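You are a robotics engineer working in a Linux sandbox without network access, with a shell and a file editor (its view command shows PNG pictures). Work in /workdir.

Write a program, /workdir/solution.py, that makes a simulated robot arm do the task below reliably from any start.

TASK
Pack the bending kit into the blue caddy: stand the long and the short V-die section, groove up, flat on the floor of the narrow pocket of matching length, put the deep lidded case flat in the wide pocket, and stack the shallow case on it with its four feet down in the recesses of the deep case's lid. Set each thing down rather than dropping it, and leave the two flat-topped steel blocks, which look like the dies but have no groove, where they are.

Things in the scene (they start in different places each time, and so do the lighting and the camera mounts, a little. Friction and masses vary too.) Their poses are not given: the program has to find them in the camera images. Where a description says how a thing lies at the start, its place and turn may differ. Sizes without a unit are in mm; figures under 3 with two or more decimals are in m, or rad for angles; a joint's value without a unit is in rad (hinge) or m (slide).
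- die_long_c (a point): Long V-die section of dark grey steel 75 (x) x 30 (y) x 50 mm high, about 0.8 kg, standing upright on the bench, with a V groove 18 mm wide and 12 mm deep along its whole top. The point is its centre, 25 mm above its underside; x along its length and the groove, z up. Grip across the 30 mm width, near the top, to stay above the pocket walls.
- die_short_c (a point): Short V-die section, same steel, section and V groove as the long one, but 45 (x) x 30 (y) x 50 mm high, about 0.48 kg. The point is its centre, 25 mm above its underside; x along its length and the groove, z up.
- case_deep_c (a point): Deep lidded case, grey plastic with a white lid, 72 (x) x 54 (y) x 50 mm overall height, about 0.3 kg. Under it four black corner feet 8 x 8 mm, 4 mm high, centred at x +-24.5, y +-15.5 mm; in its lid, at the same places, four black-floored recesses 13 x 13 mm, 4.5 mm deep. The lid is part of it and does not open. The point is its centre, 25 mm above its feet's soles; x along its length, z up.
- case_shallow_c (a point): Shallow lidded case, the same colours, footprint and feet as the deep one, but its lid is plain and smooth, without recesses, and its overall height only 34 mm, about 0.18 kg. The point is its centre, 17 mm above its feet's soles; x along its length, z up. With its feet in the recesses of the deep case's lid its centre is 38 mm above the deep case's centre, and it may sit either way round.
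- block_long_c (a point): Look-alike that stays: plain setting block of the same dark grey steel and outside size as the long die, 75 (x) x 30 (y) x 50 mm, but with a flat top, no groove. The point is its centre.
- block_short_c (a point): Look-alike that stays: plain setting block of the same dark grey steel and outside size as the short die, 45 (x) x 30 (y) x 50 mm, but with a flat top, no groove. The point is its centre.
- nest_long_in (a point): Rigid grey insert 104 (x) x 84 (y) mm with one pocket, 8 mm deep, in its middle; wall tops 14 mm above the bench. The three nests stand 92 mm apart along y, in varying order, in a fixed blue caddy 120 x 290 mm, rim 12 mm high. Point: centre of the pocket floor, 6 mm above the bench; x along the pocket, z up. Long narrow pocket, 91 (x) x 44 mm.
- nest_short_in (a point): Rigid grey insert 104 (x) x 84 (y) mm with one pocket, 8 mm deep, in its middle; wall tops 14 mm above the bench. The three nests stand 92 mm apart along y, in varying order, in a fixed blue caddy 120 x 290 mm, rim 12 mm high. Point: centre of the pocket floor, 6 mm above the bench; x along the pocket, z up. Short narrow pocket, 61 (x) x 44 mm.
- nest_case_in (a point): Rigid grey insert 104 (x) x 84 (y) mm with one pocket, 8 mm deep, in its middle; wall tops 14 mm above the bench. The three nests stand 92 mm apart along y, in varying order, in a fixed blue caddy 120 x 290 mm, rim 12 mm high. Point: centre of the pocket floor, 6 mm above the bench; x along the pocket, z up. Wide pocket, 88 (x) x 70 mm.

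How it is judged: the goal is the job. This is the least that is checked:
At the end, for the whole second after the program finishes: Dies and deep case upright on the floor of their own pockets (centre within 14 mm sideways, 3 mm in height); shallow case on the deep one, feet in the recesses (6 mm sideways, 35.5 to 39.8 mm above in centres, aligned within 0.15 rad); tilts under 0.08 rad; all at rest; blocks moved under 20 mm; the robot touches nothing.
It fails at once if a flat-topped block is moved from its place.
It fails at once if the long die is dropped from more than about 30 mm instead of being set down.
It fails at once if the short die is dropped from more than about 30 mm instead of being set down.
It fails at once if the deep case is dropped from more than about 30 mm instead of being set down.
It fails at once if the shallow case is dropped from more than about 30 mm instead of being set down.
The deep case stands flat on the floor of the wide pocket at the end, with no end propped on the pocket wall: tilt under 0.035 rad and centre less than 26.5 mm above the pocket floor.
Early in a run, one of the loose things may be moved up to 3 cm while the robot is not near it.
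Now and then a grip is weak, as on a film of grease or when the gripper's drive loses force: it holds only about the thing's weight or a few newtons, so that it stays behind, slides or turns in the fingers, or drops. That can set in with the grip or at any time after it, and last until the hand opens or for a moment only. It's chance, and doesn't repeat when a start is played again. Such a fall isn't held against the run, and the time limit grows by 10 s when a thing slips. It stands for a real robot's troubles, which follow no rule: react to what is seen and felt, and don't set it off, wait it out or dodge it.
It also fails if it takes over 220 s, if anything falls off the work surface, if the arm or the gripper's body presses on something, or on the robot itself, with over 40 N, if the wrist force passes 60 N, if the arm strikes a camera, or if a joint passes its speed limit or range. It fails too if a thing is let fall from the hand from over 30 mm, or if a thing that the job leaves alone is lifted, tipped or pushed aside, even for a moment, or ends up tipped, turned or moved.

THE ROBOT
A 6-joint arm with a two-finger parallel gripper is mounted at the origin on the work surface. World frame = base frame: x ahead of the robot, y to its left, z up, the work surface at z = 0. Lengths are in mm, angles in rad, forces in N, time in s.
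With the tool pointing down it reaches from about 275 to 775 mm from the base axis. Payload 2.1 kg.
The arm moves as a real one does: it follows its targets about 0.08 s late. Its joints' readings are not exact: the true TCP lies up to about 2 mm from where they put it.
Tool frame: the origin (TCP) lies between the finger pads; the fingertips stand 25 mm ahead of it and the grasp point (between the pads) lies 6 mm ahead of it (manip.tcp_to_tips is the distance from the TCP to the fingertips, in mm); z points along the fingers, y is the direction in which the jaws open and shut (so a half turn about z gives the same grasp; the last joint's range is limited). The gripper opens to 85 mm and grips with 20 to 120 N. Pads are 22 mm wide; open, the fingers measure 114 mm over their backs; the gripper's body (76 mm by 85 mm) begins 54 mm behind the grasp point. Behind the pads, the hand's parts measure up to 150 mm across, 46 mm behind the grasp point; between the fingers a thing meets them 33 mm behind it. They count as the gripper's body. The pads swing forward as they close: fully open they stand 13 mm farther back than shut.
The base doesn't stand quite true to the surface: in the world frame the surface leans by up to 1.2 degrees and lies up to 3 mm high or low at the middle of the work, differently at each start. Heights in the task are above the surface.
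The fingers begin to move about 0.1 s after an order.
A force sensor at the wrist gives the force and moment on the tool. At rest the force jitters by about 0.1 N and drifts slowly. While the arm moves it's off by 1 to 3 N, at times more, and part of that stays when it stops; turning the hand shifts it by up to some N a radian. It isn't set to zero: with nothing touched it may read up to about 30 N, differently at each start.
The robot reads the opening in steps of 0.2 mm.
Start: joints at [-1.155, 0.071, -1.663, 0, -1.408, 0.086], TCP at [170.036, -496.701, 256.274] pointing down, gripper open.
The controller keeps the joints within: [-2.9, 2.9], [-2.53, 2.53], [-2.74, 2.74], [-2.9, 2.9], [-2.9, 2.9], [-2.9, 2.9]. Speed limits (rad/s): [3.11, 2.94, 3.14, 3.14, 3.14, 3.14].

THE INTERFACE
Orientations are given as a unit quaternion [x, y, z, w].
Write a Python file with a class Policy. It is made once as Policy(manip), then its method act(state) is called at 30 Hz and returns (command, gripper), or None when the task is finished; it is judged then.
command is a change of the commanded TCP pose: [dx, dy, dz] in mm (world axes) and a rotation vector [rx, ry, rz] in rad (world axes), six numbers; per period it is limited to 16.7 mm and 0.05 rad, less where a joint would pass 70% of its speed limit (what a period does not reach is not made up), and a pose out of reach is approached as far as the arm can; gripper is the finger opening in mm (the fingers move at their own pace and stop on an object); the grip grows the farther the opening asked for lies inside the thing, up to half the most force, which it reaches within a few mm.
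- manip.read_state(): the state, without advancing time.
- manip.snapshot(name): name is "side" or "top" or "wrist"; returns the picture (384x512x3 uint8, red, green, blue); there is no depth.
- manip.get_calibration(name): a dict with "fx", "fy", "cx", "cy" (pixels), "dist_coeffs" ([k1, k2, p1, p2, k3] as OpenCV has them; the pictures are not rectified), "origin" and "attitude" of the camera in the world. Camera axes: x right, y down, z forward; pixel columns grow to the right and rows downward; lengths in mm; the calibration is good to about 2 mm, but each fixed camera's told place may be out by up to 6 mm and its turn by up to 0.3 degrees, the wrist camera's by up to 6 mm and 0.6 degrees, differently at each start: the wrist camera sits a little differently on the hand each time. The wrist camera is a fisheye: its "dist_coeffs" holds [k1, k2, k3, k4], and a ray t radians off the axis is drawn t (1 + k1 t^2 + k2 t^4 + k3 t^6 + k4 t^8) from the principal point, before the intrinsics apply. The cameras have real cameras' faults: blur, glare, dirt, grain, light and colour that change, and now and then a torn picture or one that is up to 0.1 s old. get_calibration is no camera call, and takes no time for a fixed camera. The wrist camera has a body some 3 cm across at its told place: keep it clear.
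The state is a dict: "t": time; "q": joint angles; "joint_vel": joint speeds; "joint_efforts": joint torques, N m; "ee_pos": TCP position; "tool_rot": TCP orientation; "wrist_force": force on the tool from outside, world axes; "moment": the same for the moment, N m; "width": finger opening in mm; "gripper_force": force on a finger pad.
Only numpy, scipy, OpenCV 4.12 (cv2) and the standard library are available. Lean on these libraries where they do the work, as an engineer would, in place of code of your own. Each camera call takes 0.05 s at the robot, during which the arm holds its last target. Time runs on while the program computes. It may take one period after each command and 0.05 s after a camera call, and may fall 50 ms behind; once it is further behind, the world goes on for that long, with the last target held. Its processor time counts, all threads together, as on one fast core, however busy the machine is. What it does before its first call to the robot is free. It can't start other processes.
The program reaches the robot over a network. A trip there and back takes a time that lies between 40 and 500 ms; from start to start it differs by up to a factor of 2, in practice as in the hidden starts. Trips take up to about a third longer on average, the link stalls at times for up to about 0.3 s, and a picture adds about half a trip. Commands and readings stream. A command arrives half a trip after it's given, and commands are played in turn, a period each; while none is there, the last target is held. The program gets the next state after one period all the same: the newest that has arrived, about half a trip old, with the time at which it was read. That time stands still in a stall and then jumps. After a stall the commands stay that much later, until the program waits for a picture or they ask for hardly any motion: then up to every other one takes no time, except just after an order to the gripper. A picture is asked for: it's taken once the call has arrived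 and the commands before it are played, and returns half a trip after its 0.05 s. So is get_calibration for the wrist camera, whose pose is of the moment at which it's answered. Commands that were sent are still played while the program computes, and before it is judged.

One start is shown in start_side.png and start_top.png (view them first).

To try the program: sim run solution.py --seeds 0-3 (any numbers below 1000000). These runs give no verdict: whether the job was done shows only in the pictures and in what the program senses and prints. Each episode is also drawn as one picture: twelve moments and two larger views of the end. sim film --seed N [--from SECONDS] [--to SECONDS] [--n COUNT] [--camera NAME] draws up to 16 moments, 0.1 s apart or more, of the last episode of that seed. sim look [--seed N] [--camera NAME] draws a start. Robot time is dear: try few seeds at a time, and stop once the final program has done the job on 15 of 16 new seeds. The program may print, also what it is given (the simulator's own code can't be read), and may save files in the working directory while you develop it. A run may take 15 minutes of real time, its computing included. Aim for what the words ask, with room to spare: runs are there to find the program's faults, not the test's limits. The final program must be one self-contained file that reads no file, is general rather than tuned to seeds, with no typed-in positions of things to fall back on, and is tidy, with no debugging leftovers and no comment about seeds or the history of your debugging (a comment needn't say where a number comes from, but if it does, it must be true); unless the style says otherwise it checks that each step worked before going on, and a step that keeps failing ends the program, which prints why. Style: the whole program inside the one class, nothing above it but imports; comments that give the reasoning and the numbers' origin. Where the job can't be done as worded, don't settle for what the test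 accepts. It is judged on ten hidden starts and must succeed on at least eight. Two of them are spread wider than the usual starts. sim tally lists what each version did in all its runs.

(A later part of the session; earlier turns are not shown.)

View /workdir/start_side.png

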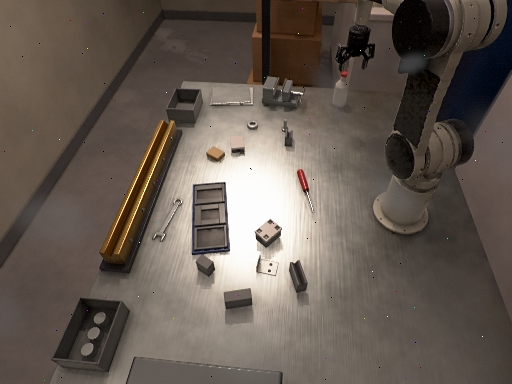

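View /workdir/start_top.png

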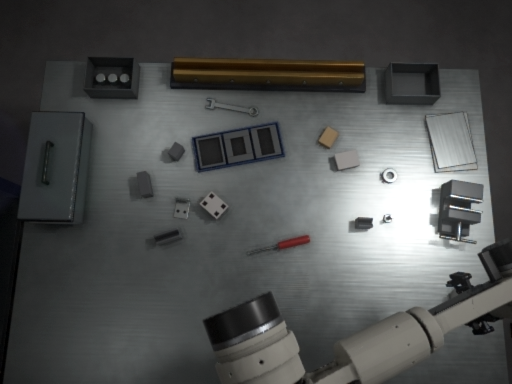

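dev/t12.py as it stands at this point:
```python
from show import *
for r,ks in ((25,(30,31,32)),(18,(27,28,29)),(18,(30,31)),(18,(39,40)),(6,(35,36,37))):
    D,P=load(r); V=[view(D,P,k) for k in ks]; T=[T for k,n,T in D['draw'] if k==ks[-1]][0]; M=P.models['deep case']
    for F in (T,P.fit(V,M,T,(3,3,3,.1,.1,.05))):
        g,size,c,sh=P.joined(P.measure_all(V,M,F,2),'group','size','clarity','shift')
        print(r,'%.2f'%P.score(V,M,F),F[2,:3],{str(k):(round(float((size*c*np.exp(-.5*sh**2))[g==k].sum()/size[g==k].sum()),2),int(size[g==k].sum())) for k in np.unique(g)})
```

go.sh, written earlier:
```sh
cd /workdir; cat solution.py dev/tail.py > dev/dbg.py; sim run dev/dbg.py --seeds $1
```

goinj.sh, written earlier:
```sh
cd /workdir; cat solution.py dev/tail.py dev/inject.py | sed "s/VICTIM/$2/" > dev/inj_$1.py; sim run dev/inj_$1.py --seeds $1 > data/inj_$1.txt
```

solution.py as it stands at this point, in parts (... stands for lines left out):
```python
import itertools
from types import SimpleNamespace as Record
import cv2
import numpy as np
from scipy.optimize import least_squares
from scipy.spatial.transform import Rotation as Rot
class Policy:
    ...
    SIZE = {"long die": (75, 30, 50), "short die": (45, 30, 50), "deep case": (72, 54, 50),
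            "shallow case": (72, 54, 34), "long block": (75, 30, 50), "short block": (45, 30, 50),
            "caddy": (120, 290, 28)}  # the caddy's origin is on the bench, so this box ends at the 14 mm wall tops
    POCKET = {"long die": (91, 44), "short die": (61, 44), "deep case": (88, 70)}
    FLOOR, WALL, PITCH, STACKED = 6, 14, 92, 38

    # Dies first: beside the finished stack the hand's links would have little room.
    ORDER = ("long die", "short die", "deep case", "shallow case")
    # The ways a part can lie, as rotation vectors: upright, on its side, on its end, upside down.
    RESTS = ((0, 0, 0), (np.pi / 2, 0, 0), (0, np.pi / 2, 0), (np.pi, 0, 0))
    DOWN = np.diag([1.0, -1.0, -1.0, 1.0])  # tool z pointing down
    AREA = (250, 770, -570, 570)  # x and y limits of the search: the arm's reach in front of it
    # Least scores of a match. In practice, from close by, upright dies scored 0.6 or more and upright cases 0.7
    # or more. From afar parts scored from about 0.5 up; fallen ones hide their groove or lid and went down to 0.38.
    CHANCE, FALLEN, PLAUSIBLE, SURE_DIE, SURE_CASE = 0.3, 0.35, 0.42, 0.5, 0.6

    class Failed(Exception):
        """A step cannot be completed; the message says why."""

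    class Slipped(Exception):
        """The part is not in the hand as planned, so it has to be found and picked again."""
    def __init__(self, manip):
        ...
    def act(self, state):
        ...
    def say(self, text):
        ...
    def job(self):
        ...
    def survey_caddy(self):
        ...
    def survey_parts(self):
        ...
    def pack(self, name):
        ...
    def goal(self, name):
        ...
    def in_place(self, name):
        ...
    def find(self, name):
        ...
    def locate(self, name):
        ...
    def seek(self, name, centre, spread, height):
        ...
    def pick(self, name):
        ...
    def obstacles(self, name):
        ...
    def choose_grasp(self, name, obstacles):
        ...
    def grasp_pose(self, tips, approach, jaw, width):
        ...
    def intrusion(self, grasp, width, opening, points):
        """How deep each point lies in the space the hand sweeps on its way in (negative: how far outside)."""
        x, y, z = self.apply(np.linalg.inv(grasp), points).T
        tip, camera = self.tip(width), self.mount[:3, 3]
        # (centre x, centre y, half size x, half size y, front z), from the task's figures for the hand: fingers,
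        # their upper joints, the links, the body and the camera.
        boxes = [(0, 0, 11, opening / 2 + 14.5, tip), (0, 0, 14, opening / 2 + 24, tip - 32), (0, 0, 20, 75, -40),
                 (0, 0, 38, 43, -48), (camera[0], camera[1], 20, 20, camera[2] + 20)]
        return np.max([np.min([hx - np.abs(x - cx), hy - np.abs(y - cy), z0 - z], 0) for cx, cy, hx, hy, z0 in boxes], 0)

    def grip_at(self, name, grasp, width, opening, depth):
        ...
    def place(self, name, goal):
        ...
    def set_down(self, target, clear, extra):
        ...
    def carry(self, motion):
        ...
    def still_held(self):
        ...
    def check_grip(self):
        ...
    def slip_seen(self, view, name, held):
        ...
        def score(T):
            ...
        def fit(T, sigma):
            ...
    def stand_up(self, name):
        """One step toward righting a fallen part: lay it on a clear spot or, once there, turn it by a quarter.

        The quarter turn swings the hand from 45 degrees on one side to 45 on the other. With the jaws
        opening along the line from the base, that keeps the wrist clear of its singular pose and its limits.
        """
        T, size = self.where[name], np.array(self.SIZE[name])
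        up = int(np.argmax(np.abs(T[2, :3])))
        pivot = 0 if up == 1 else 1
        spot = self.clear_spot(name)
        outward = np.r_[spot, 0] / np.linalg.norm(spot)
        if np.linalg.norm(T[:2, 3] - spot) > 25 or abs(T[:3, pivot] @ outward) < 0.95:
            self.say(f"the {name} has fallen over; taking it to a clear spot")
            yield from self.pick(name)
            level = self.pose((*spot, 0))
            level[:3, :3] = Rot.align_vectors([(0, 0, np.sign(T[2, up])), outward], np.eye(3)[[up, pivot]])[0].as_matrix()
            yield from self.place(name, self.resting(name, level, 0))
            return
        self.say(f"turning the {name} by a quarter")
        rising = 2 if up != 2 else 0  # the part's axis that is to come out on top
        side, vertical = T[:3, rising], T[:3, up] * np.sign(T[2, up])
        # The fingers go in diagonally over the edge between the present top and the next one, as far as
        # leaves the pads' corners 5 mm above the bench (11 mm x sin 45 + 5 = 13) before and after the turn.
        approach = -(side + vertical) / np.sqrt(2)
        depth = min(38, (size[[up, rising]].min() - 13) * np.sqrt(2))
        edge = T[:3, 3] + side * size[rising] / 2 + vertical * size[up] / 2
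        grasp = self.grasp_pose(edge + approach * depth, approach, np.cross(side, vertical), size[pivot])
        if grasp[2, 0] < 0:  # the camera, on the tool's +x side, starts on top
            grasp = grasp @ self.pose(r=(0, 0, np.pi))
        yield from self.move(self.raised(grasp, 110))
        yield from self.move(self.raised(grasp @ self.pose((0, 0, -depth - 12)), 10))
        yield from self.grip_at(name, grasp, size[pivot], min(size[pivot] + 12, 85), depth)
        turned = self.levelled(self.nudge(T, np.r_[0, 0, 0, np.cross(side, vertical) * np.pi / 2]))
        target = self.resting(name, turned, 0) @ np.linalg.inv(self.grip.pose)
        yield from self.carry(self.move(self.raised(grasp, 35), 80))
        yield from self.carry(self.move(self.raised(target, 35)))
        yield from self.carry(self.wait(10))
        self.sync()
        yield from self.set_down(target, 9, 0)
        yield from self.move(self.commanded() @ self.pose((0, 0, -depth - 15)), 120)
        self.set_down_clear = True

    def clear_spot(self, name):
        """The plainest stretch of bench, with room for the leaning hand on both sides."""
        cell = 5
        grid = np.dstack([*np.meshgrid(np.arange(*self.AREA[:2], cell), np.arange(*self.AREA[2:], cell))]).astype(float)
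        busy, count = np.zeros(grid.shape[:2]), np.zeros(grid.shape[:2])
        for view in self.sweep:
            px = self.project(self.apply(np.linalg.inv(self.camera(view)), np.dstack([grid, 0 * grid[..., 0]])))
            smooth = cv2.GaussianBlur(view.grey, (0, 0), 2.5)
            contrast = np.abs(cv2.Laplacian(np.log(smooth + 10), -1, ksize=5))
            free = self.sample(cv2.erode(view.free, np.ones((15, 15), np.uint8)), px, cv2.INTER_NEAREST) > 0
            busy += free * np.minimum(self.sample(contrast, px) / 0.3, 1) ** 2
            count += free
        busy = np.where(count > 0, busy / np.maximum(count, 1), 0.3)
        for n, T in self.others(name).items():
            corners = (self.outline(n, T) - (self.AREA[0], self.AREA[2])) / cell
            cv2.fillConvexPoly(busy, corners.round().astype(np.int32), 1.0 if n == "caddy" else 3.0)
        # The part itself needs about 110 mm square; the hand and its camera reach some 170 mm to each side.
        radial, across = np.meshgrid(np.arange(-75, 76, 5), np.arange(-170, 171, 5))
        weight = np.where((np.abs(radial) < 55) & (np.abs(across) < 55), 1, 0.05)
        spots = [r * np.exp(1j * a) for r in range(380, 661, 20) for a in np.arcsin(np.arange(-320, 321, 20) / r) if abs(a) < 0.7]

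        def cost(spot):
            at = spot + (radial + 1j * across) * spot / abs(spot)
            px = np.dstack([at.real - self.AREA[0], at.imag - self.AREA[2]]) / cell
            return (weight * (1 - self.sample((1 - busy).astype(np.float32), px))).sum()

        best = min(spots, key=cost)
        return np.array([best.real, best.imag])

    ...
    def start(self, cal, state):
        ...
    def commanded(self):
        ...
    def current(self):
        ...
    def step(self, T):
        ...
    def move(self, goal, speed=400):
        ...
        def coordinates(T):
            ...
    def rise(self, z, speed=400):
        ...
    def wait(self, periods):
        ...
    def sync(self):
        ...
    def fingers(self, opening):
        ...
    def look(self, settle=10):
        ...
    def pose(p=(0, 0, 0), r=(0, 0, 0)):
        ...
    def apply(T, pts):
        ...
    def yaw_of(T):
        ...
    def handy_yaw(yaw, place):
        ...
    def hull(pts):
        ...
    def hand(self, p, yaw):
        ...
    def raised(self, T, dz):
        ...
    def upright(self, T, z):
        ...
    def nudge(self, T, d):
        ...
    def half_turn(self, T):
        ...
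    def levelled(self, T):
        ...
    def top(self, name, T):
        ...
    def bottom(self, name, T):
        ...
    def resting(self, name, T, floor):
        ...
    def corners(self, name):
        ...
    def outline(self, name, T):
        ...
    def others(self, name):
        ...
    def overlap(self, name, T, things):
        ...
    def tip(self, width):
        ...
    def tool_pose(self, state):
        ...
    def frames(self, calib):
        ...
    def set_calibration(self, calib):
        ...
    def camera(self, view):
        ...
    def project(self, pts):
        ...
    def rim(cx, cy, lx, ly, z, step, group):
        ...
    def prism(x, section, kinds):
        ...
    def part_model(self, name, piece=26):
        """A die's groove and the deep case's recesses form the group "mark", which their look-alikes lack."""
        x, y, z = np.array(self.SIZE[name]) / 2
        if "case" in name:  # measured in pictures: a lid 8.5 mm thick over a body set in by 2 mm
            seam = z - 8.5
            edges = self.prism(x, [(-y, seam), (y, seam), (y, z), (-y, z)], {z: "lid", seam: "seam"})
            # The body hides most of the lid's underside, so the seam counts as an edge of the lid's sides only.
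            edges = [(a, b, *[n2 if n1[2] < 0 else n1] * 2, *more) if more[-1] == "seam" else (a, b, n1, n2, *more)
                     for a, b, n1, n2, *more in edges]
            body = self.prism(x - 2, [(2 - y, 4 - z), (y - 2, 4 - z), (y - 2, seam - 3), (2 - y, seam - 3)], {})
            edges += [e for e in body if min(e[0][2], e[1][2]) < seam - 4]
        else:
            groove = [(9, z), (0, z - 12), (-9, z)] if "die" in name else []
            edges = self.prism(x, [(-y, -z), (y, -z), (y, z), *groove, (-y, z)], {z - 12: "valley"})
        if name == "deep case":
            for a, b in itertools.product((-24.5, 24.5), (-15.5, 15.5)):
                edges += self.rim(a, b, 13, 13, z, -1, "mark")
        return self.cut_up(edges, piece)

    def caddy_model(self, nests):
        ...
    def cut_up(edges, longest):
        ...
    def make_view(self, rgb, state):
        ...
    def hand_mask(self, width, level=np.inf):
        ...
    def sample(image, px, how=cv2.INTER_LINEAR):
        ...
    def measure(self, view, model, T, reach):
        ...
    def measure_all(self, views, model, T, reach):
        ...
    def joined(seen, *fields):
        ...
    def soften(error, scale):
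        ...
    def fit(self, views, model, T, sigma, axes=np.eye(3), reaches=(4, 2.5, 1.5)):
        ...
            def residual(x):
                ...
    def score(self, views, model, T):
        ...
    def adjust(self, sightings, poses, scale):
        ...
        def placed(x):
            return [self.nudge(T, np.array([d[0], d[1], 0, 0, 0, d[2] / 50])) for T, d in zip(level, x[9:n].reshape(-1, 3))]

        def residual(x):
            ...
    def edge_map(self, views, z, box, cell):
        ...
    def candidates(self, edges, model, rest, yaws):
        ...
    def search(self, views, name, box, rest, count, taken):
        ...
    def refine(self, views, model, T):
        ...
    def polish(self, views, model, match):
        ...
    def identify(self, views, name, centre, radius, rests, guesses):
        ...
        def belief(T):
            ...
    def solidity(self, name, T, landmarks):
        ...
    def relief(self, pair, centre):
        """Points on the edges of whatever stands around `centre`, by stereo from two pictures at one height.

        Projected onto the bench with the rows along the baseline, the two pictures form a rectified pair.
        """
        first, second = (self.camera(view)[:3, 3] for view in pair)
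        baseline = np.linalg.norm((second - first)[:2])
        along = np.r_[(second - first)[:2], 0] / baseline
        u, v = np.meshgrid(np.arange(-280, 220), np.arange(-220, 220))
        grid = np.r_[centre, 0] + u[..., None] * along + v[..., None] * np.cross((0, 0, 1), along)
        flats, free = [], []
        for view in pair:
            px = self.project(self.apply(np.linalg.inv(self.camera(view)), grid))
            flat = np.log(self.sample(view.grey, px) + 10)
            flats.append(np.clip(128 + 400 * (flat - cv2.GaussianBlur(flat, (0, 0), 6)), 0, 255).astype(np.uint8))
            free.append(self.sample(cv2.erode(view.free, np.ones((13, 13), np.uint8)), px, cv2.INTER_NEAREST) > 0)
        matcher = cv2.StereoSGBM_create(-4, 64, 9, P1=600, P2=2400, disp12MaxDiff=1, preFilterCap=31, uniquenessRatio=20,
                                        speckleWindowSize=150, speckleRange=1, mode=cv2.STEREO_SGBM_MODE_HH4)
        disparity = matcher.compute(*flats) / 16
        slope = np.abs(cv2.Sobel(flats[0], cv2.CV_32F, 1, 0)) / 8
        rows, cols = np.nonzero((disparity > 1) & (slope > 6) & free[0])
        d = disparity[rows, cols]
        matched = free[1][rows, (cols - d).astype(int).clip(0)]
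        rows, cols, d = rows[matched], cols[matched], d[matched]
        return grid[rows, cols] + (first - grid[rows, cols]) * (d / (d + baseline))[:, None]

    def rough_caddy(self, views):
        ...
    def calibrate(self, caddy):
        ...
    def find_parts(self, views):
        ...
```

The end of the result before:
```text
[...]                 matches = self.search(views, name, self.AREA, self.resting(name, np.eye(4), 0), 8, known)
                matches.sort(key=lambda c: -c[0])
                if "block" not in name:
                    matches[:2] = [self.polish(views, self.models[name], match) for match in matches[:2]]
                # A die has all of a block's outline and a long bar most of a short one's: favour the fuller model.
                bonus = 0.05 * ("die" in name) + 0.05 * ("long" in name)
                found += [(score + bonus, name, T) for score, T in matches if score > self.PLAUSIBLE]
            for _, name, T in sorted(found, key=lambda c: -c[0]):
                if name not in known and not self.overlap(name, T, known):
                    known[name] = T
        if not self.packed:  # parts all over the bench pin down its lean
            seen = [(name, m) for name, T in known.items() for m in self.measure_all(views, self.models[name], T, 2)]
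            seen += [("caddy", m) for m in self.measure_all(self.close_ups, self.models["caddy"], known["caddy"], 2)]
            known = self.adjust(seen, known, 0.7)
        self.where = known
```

```bash
cd /workdir && python3 - <<'E'
s=open('solution.py').read()
def rep(a,b):
    global s
    assert s.count(a)==1,a
    s=s.replace(a,b)
rep('''        # (centre x, centre y, half size x, half size y, front z), from the task's figures for the hand: fingers,
        # their upper joints, the links, the body and the camera.
''','''        # (centre x, centre y, half size x, half size y, front z) of the fingers, their upper joints, the links, the
        # body and the camera: the task's figures, and where it gives none, estimates from pictures of the hand.
''')
rep('''        spots = [r * np.exp(1j * a) for r in range(380, 661, 20) for a in np.arcsin(np.arange(-320, 321, 20) / r) if abs(a) < 0.7]
''','''        spots = [r * np.exp(1j * a) for r in range(380, 661, 20)
                 for a in np.arcsin(np.arange(-320, 321, 20) / r) if abs(a) < 0.7]
''')
rep('''    # Least scores of a match. In practice, from close by, upright dies scored 0.6 or more and upright cases 0.7
    # or more. From afar parts scored from about 0.5 up; fallen ones hide their groove or lid and went down to 0.38.
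''','''    # Least scores of a match, set below what true matches reach: from close by about 0.6 for upright dies and 0.7
    # for upright cases, from afar about 0.5, and about 0.38 for fallen parts, which hide their groove or lid.
''')
open('solution.py','w').write(s)
E
python3 -c "import ast;ast.parse(open('/workdir/solution.py').read())"; awk 'length>120{print FILENAME":"FNR": "length}' solution.py; cat dev/goinj.sh; cat dev/go.sh; sim tally | tail -30
```

```text
solution.py:304: 121
solution.py:427: 122
solution.py:864: 124
solution.py:1014: 121
cd /workdir; cat solution.py dev/tail.py dev/inject.py | sed "s/VICTIM/$2/" > dev/inj_$1.py; sim run dev/inj_$1.py --seeds $1 > data/inj_$1.txt
cd /workdir; cat solution.py dev/tail.py > dev/dbg.py; sim run dev/dbg.py --seeds $1
versions 1-1: 1 runs
version 2, dev/probe.py: 5 runs, on seeds 2-6; peak wrist force 3 N, highest fall 0 mm, largest shift of a thing to be left alone 0 mm
version 3, dev/dbg.py: 1 runs, on seeds 2; peak wrist force 38 N, highest fall 0 mm, largest shift of a thing to be left alone 0 mm
version 4, dev/dbg.py: 4 runs, on seeds 10-13; peak wrist force 23 N, highest fall 2 mm, largest shift of a thing to be left alone 0 mm
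version 5, dev/inj.py: 2 runs, on seeds 14-15; peak wrist force 31 N, highest fall 47 mm, largest shift of a thing to be left alone 0 mm
version 6, dev/dbg.py: 4 runs, on seeds 16-19; peak wrist force 16 N, highest fall 0 mm, largest shift of a thing to be left alone 0 mm
version 7, dev/inj.py: 4 runs, on seeds 20-23; peak wrist force 30 N, highest fall 54 mm, largest shift of a thing to be left alone 1 mm
version 8, dev/inj.py: 4 runs, on seeds 24-27; peak wrist force 62 N, highest fall 40 mm, largest shift of a thing to be left alone 0 mm
version 9, dev/st.py: 3 runs, on seeds 10-11,25; peak wrist force 3 N, highest fall 0 mm, largest shift of a thing to be left alone 0 mm
version 10, dev/dbg.py: 1 runs, on seeds 25; peak wrist force 13 N, highest fall 0 mm, largest shift of a thing to be left alone 0 mm
version 11, dev/inj_26.py: 1 runs, on seeds 26; peak wrist force 16 N, highest fall 41 mm, largest shift of a thing to be left alone 0 mm
version 12, dev/inj_21.py: 1 runs, on seeds 21; peak wrist force 11 N, highest fall 54 mm, largest shift of a thing to be left alone 0 mm
version 13, dev/inj_23.py: 1 runs, on seeds 23; peak wrist force 10 N, highest fall 41 mm, largest shift of a thing to be left alone 0 mm
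The program as it stands hasn't run.
```

```bash
cd /workdir && python3 - <<'E'
s=open('solution.py').read()
def rep(a,b):
    global s
    assert s.count(a)==1,a
    s=s.replace(a,b)
rep('''        return np.max([np.min([hx - np.abs(x - cx), hy - np.abs(y - cy), z0 - z], 0) for cx, cy, hx, hy, z0 in boxes], 0)
''','''        depths = [np.min([hx - np.abs(x - cx), hy - np.abs(y - cy), z0 - z], 0) for cx, cy, hx, hy, z0 in boxes]
        return np.max(depths, 0)
''')
rep('''            level[:3, :3] = Rot.align_vectors([(0, 0, np.sign(T[2, up])), outward], np.eye(3)[[up, pivot]])[0].as_matrix()
''','''            turn, _ = Rot.align_vectors([(0, 0, np.sign(T[2, up])), outward], np.eye(3)[[up, pivot]])
            level[:3, :3] = turn.as_matrix()
''')
rep('''            return [self.nudge(T, np.array([d[0], d[1], 0, 0, 0, d[2] / 50])) for T, d in zip(level, x[9:n].reshape(-1, 3))]
''','''            return [self.nudge(T, np.array([dx, dy, 0, 0, 0, turn / 50]))
                    for T, (dx, dy, turn) in zip(level, x[9:n].reshape(-1, 3))]
''')
rep('''        matcher = cv2.StereoSGBM_create(-4, 64, 9, P1=600, P2=2400, disp12MaxDiff=1, preFilterCap=31, uniquenessRatio=20,
                                        speckleWindowSize=150, speckleRange=1, mode=cv2.STEREO_SGBM_MODE_HH4)
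''','''        matcher = cv2.StereoSGBM_create(-4, 64, 9, P1=600, P2=2400, disp12MaxDiff=1, preFilterCap=31,
                                        uniquenessRatio=20, speckleWindowSize=150, speckleRange=1,
                                        mode=cv2.STEREO_SGBM_MODE_HH4)
''')
open('solution.py','w').write(s)
E
awk 'length>120' solution.py; time sh dev/goinj.sh 23 "deep case"; cat data/inj_23.txt | cut -c1-200 | tail -60
```

```text
seed 23: ran (171.29 s, 20.76 s of it while the program computed)
  peaks (forces smoothed over 0.04 s; joint_speed as a share of its limit): {'wrist_N': 9.71, 'joint_speed': 0.54}
  printed:
    RUN 26
    victim deep case
     31.4 v11 parts {'caddy': 0.91, 'deep case': 0.68, 'shallow case': 0.67, 'short block': 0.76, 'long die': 0.65, 'short die': 0.67, 'long block': 0.55} [-0.67 -3.87  5.36]
     39.5 v13 locate long die 0.68 [ 412.28 -355.36   23.47] moved [ 0.21 -0.46] up [-0. -0.  1.]
     39.5 v13 grasp long die yaw 0.69 down -1.00 [30, 42, 28] pts>-3,>0,>5 0 0 0
     41.8 v14 last look [ 412.36 -355.25   22.87]
     57.4 v16 down long die w 29.2 dz -2.2 F 16
     61.0 v18 locate long die 0.71 [ 665.68 -169.85   30.27] moved [ 0.24 -0.3 ] up [ 0. -0.  1.] off [ 0.6  -0.31 -0.73]
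     61.0 s  the long die is in place
     65.3 v20 locate short die 0.74 [ 432.08 -471.27   23.31] moved [ 0.22 -0.59] up [ 0. -0.  1.]
     65.3 v20 grasp short die yaw -0.58 down -1.00 [30, 42, 28] pts>-3,>0,>5 37 18 0
     67.5 v21 last look [ 431.88 -471.01   22.8 ]
     84.1 v23 down short die w 29.2 dz -2.2 F 13
     87.5 v25 locate short die 0.73 [707.2    9.53  30.  ] moved [ 0.05 -0.22] up [0. 0. 1.] off [ 0.26 -0.19 -1.  ]
     87.5 s  the short die is in place
     92.3 v27 locate deep case 0.88 [406.12 434.17  26.73] moved [-0.7   0.15] up [0. 0. 1.]
     92.3 v27 grasp deep case yaw 1.18 down -1.00 [54, 66, 28] pts>-3,>0,>5 17 16 0
     94.9 v28 last look [405.99 434.28  25.77]
    102.8 s  the deep case fell from the fingers
    108.9 v32 seek deep case 0.48 [571.2  -23.19  33.5 ] moved [-62.6  -37.33] up [-1. -0.  0.]
    115.2 v34 locate deep case 0.34 [531.35 -31.62  36.47] moved [-39.85  -8.44] up [-1. -0. -0.]
    122.2 v37 seek deep case 0.41 [655.01 182.68  29.28] moved [ 21.21 168.54] up [ 0.  1. -0.]
    144.6 v45 parts {'caddy': 0.78, 'long die': 0.48, 'short die': 0.39, 'shallow case': 0.68, 'short block': 0.75, 'long block': 0.57} [-0.67 -3.87  5.36]
    167.0 v55 parts {'caddy': 0.8, 'long die': 0.62, 'short die': 0.41, 'shallow case': 0.69, 'short block': 0.79, 'long block': 0.66} [-0.67 -3.87  5.36]
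    167.0 s  stopped: cannot find the deep case
seed 23 drawn, picture: /workdir/pics/film_33_23.png
1 run

real	3m22.093s
user	0m0.045s
sys	0m0.020s
```

View /workdir/pics/film_33_23.png

```bash
cd /workdir && cat dev/show.py dev/t8.py; python3 dev/show.py 26 30 31 32 33 34
```

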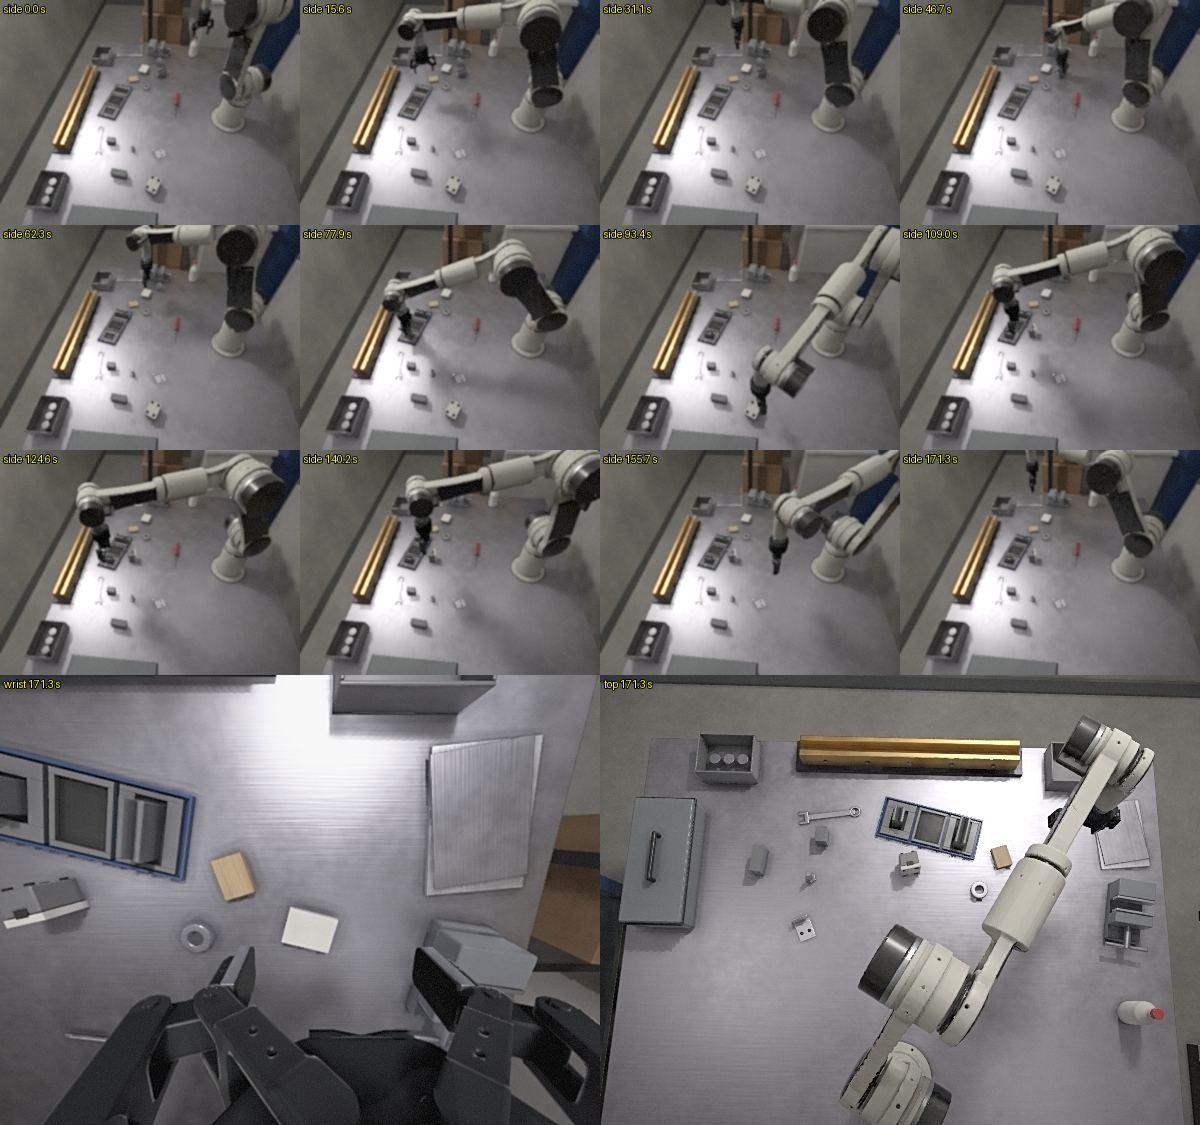

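```text
from off import *
def load(i):
    D=pickle.load(open(f'/workdir/data/run_{i}.pkl','rb')); P=make(); P.start(*D['start']); P.caddy=D['caddy'];P.nests=D['nests']; P.models['caddy']=P.caddy_model(P.nests); return D,P
def view(D,P,k,final=False):
    rgb,st,c=D['views'][-1 if final else k]; rgb,st,_=D['views'][k]; P.set_calibration(c); v=P.make_view(rgb,st); v.rgb=rgb; return v
if __name__=='__main__':
    D,P=load(sys.argv[1]); ims=[]
    for k in map(int,sys.argv[2:]):
        v=view(D,P,k); v.rgb=np.clip(v.rgb*(200/np.percentile(v.rgb,97)),0,255).astype('u1'); im=canvas(v)
        for kk,n,T in D['draw']:
            if kk==k: draw(P,v,n,T,im)
        im=im[130:730,200:900].copy() if len(sys.argv)>6 else im
        cv2.putText(im,str(k),(10,30),0,1,(0,255,0),2); ims.append(im)
    c=3 if len(sys.argv)>6 else 2
    while len(ims)%c: ims.append(ims[0]*0)
    cv2.imwrite('/workdir/pics/m.png',np.vstack([np.hstack(ims[i:i+c]) for i in range(0,len(ims),c)]))
from show import *
import multiprocessing as mp
def prep(r,k):
    D,P=load(r); P.where=dict(D['where']); P.where['caddy']=D['caddy']
    for kk,n,T in D['draw']:
        if kk<=k: P.where[n]=T
    for n in P.ORDER:
        tr=[T for kk,nn,T in D['draw'] if nn==n]
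        if tr and not any(kk<=k and nn==n for kk,nn,T in D['draw']): P.where[n]=tr[0]
    return D,P
def seek(a):
    r,n,ks,c=a; D,P=prep(r,ks[0]-1); V=[view(D,P,k) for k in ks]; t=time.process_time()
    floors=[0,6,14]+[54]*(n=='shallow case')
    s,T=P.identify(V,n,np.array(c,float),100,[P.resting(n,P.pose(r=u),f) for u in P.RESTS for f in floors],[])
    return '%s %.2f %s %s %.1fs'%(a,s,T[:3,3],T[2,:3],time.process_time()-t)
def loc(a):
    r,n,k=a; D,P=prep(r,k); V=[view(D,P,k-1),view(D,P,k)]; T=P.where[n]; rest=T.copy(); rest[:2,3]=0
    s,F=P.identify(V,n,T[:2,3],50,[rest],[T]); L=[(P.where[m],x) for m in ('caddy','deep case') if m!=n for x in P.measure_all(V,P.models[m],P.where[m],2)]
    return '%s %.2f sol %.2f %s'%(a,s,P.solidity(n,T,L),F[:3,3]-T[:3,3])
A=[(25,'deep case',(30,31,32),(636,10)),(18,'deep case',(27,28,29),(600,-93)),(24,'shallow case',(37,38,39),(578,145)),(16,'long die',(15,16,17),(536,-120)),(17,'short die',(21,22,23),(523,18)),(11,'shallow case',(33,34,35),(580,145)),(14,'deep case',(27,28,29),(634,14)),(13,'short die',(21,22,23),(435,-25)),(5,'long die',(17,18,19),(530,-70)),(6,'deep case',(35,36,37),(463,-61)),(12,'long die',(15,16,17),(470,-48))]
B=[(18,'deep case',31),(18,'deep case',36),(18,'deep case',40),(24,'shallow case',43),(11,'shallow case',37),(11,'shallow case',41),(11,'shallow case',49),(14,'deep case',31),(14,'deep case',33),(13,'short die',25),(13,'short die',29)]
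for r in (7,8,9,10,1,2,3,4):
    D=pickle.load(open(f'data/run_{r}.pkl','rb'))
    for a,b in zip(D['notes'],D['notes'][1:]):
        w=a.split()
        if w[2]=='locate' and abs(float(b.split('[')[1].split()[0]))<5: B.append((r,' '.join(w[3:5]),int(w[1][1:])))
with mp.Pool(4) as p: print('\n'.join(p.map(seek,A)+p.map(loc,B)))
```

View /workdir/pics/m.png

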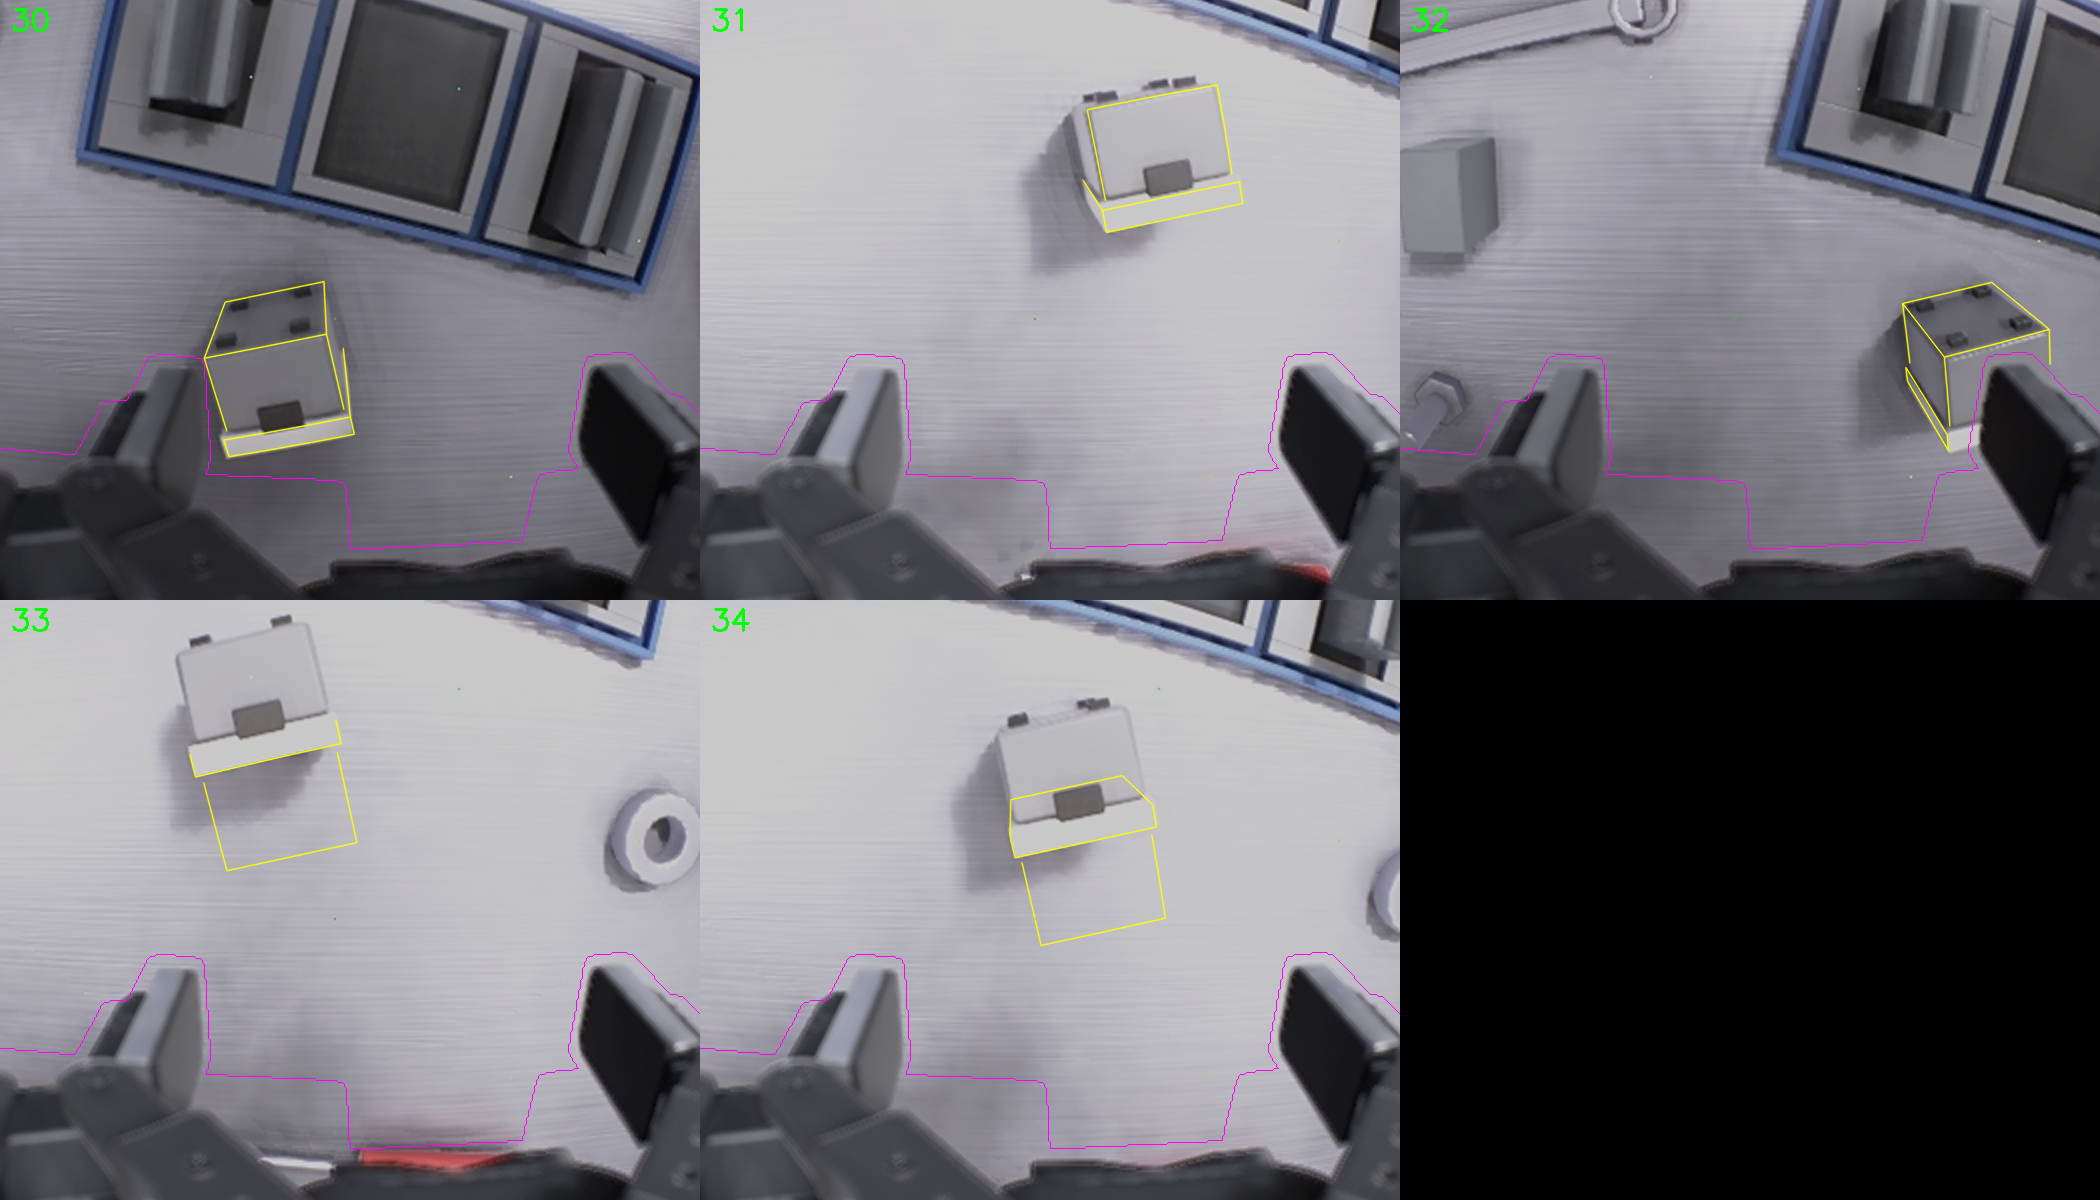

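```bash
cd /workdir && cat dev/off.py; cat > dev/t12.py <<'E'
from show import *
D,P=load(26); n='deep case'
T=[T for k,nn,T in D['draw'] if k==32 and nn==n][0]
V=[view(D,P,k) for k in (30,31,32,33,34)]
M=P.models[n]
for vs in (V,V[3:]):
    F=P.fit(vs,M,T,(3,3,1.5,.003,.003,.05)); print(F[:3,3],P.score(vs,M,F))
    seen=P.measure_all(vs,M,F,2)
    g,s,c,sh=P.joined(seen,'group','size','clarity','shift')
    for x in np.unique(g): print(x,s[g==x].sum().round(),((s*c*np.exp(-.5*sh**2))[g==x].sum()/s[g==x].sum()).round(2))
F=P.fit(V,M,T,(3,3,1.5,.003,.003,.05))
# orthographic rectification of the top face (part x = -+36)
ims=[]
sx=np.sign(F[2,0])
for v in (V[0],V[1],V[3],V[4]):
  for xx in (36,):
    y,z=np.meshgrid(np.arange(-35,35,.1),np.arange(-35,35,.1))
    pts=P.apply(F,np.dstack([np.full(y.shape,sx*xx),y,z]))
    px=P.project(P.apply(np.linalg.inv(P.camera(v)),pts)).astype('f4')
    im=cv2.remap(v.rgb,px,None,cv2.INTER_CUBIC); im=cv2.normalize(im,None,0,255,cv2.NORM_MINMAX)
    for t in range(0,700,50): cv2.line(im,(t,0),(t,12),(0,0,255)); cv2.line(im,(0,t),(12,t),(0,0,255)); cv2.putText(im,str(t//10-35),(14,t+4),0,.4,(0,0,255)); cv2.putText(im,str(t//10-35),(t-8,24),0,.4,(0,0,255))
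    cv2.rectangle(im,(80,100),(620,600),(0,255,0))
    ims.append(im)
cv2.imwrite('/workdir/pics/m.png',np.vstack([np.hstack(ims[:2]),np.hstack(ims[2:])]))
E
cd dev && python3 t12.py
```

View /workdir/pics/m.png

```text
import sys,pickle,time,os; sys.path.insert(0,'/workdir')
os.environ['OPENBLAS_NUM_THREADS']='1'
from solution import *
np.set_printoptions(precision=2,suppress=True,linewidth=200)
def fmt(a): return [('%.2f'%x if isinstance(x,(float,np.floating)) else x) for x in a]
def draw(P,v,name,T,im,col=(0,255,255),k=2):
    model=P.models[name]; m=P.measure(v,model,T,2)
    if m is None: return
    idx=[int(np.argmin(np.abs(model.mid-p).sum(1))) for p in m.points]
    C=np.linalg.inv(P.camera(v))@T
    a=P.project(P.apply(C,model.a[idx]));b=P.project(P.apply(C,model.b[idx]))
    for p,q in zip(a,b): cv2.line(im,tuple(((p*k+(k-1)/2)*16).astype(int)),tuple(((q*k+(k-1)/2)*16).astype(int)),col,1,cv2.LINE_AA,4)
def canvas(v,k=2):
    im=cv2.resize(v.rgb[...,::-1],None,fx=k,fy=k,interpolation=cv2.INTER_CUBIC)
    cs,_=cv2.findContours(v.free,cv2.RETR_LIST,cv2.CHAIN_APPROX_SIMPLE); cv2.drawContours(im,[c*k for c in cs],-1,(255,0,255)); return im
def make():
    P=Policy(Record(tcp_to_tips=25.)); P.note=lambda *a: print(*fmt(a)) if a[0]!='draw' else None; P.state={'t':0}; return P
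if __name__=='__main__':
  for i in range(5):
    D=pickle.load(open(f'data/scan_{i}.pkl','rb'))
    P=make();P.start(D[2][2],D[2][3]); print('=====',i)
    V=[P.make_view(d[1],d[3]) for d in D[3:]]
    t=time.process_time(); P.find_caddy(V[:8]);t1=time.process_time(); P.calibrate(V[:8],V[8:]);t2=time.process_time(); P.find_parts(V); print(t1-t,t2-t1,time.process_time()-t2)
    ims=[]
    for v in V:
        im=canvas(v); draw(P,v,'caddy',P.caddy,im,(0,255,0))
        for n,T in P.where.items(): draw(P,v,n,T,im,(0,0,255) if 'block' in n else (0,255,255))
        ims.append(im)
    cv2.imwrite(f'pics/o{i}.png',np.vstack([np.hstack([ims[0],ims[3]]),np.hstack([ims[7],ims[9]])]))
[571.58 -23.09  34.27] 0.46973509837678773
back 1106.0 0.53
front 107.0 0.59
left 78.0 0.48
right 130.0 0.56
[571.77 -22.99  34.6 ] 0.3348189351514153
back 530.0 0.52
```

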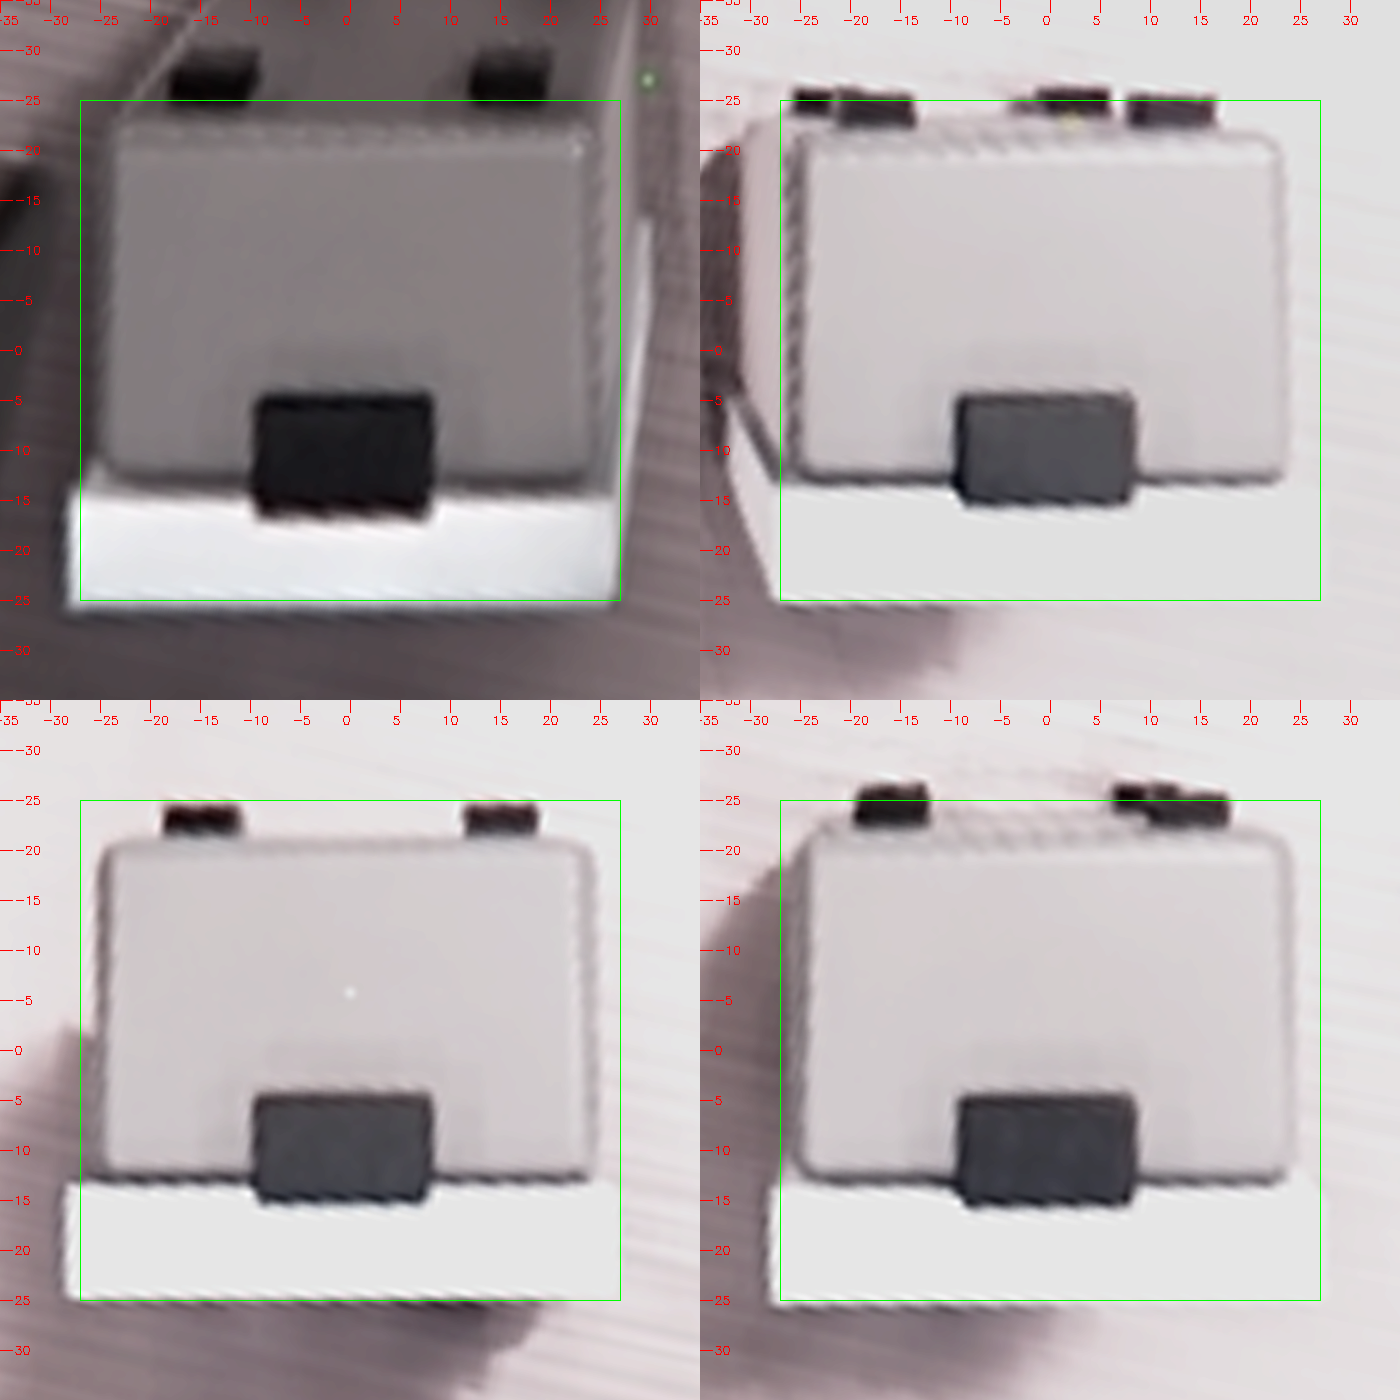

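```bash
cd /workdir/dev && cat > t13.py <<'E'
from show import *
import re,multiprocessing as mp,inspect,textwrap,solution
src=open('/workdir/solution.py').read()
def variant(th):
    g={}; exec(src.replace('seam = z - 8.5','seam = z - %f'%th),g); p=g['Policy'](Record(tcp_to_tips=25.)); return p.models
TH=(7,8,8.5,9,10,10.5,11,12); MS={t:variant(t) for t in TH}
def job(r):
    out=[]
    try: D,P=load(r)
    except Exception as e: return out
    for a in D['notes']:
        w=a.split()
        if w[2] in('locate','seek') and w[4]=='case' and float(w[5])>0.45:
            k=int(w[1][1:]); n=' '.join(w[3:5]); Ts=[T for kk,nn,T in D['draw'] if kk==k and nn==n]
            if not Ts: continue
            T=Ts[0]; V=[view(D,P,j) for j in range(k-1-(w[2]=='seek'),k+1)]
            out.append((n,T[2,2]>.7,[P.score(V,MS[t][n],P.fit(V,MS[t][n],T,(3,3,1.5,.003,.003,.05))) for t in TH],r,k))
    return out
with mp.Pool(4) as p: R=sum(p.map(job,range(1,27)),[])
print(TH)
for n in ('deep case','shallow case'):
    for up in (True,False):
        S=np.array([x[2] for x in R if x[0]==n and x[1]==up]); print(n,up,len(S),np.round(S.mean(0)*100,1) if len(S) else '')
print([(x[0],x[3],x[4]) for x in R if not x[1]])
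E
python3 t13.py
```

```text
(7, 8, 8.5, 9, 10, 10.5, 11, 12)
deep case True 38 [83.9 84.5 84.7 84.8 85.  84.9 84.8 84.5]
deep case False 11 [42.9 43.  42.7 42.4 40.6 42.  42.2 43.3]
shallow case True 43 [78.5 78.8 78.8 78.7 78.5 78.2 77.8 77. ]
shallow case False 0 
[('deep case', 14, 31), ('deep case', 14, 33), ('deep case', 14, 35), ('deep case', 14, 37), ('deep case', 14, 39), ('deep case', 14, 41), ('deep case', 14, 43), ('deep case', 18, 29), ('deep case', 18, 34), ('deep case', 18, 36), ('deep case', 26, 32)]
```

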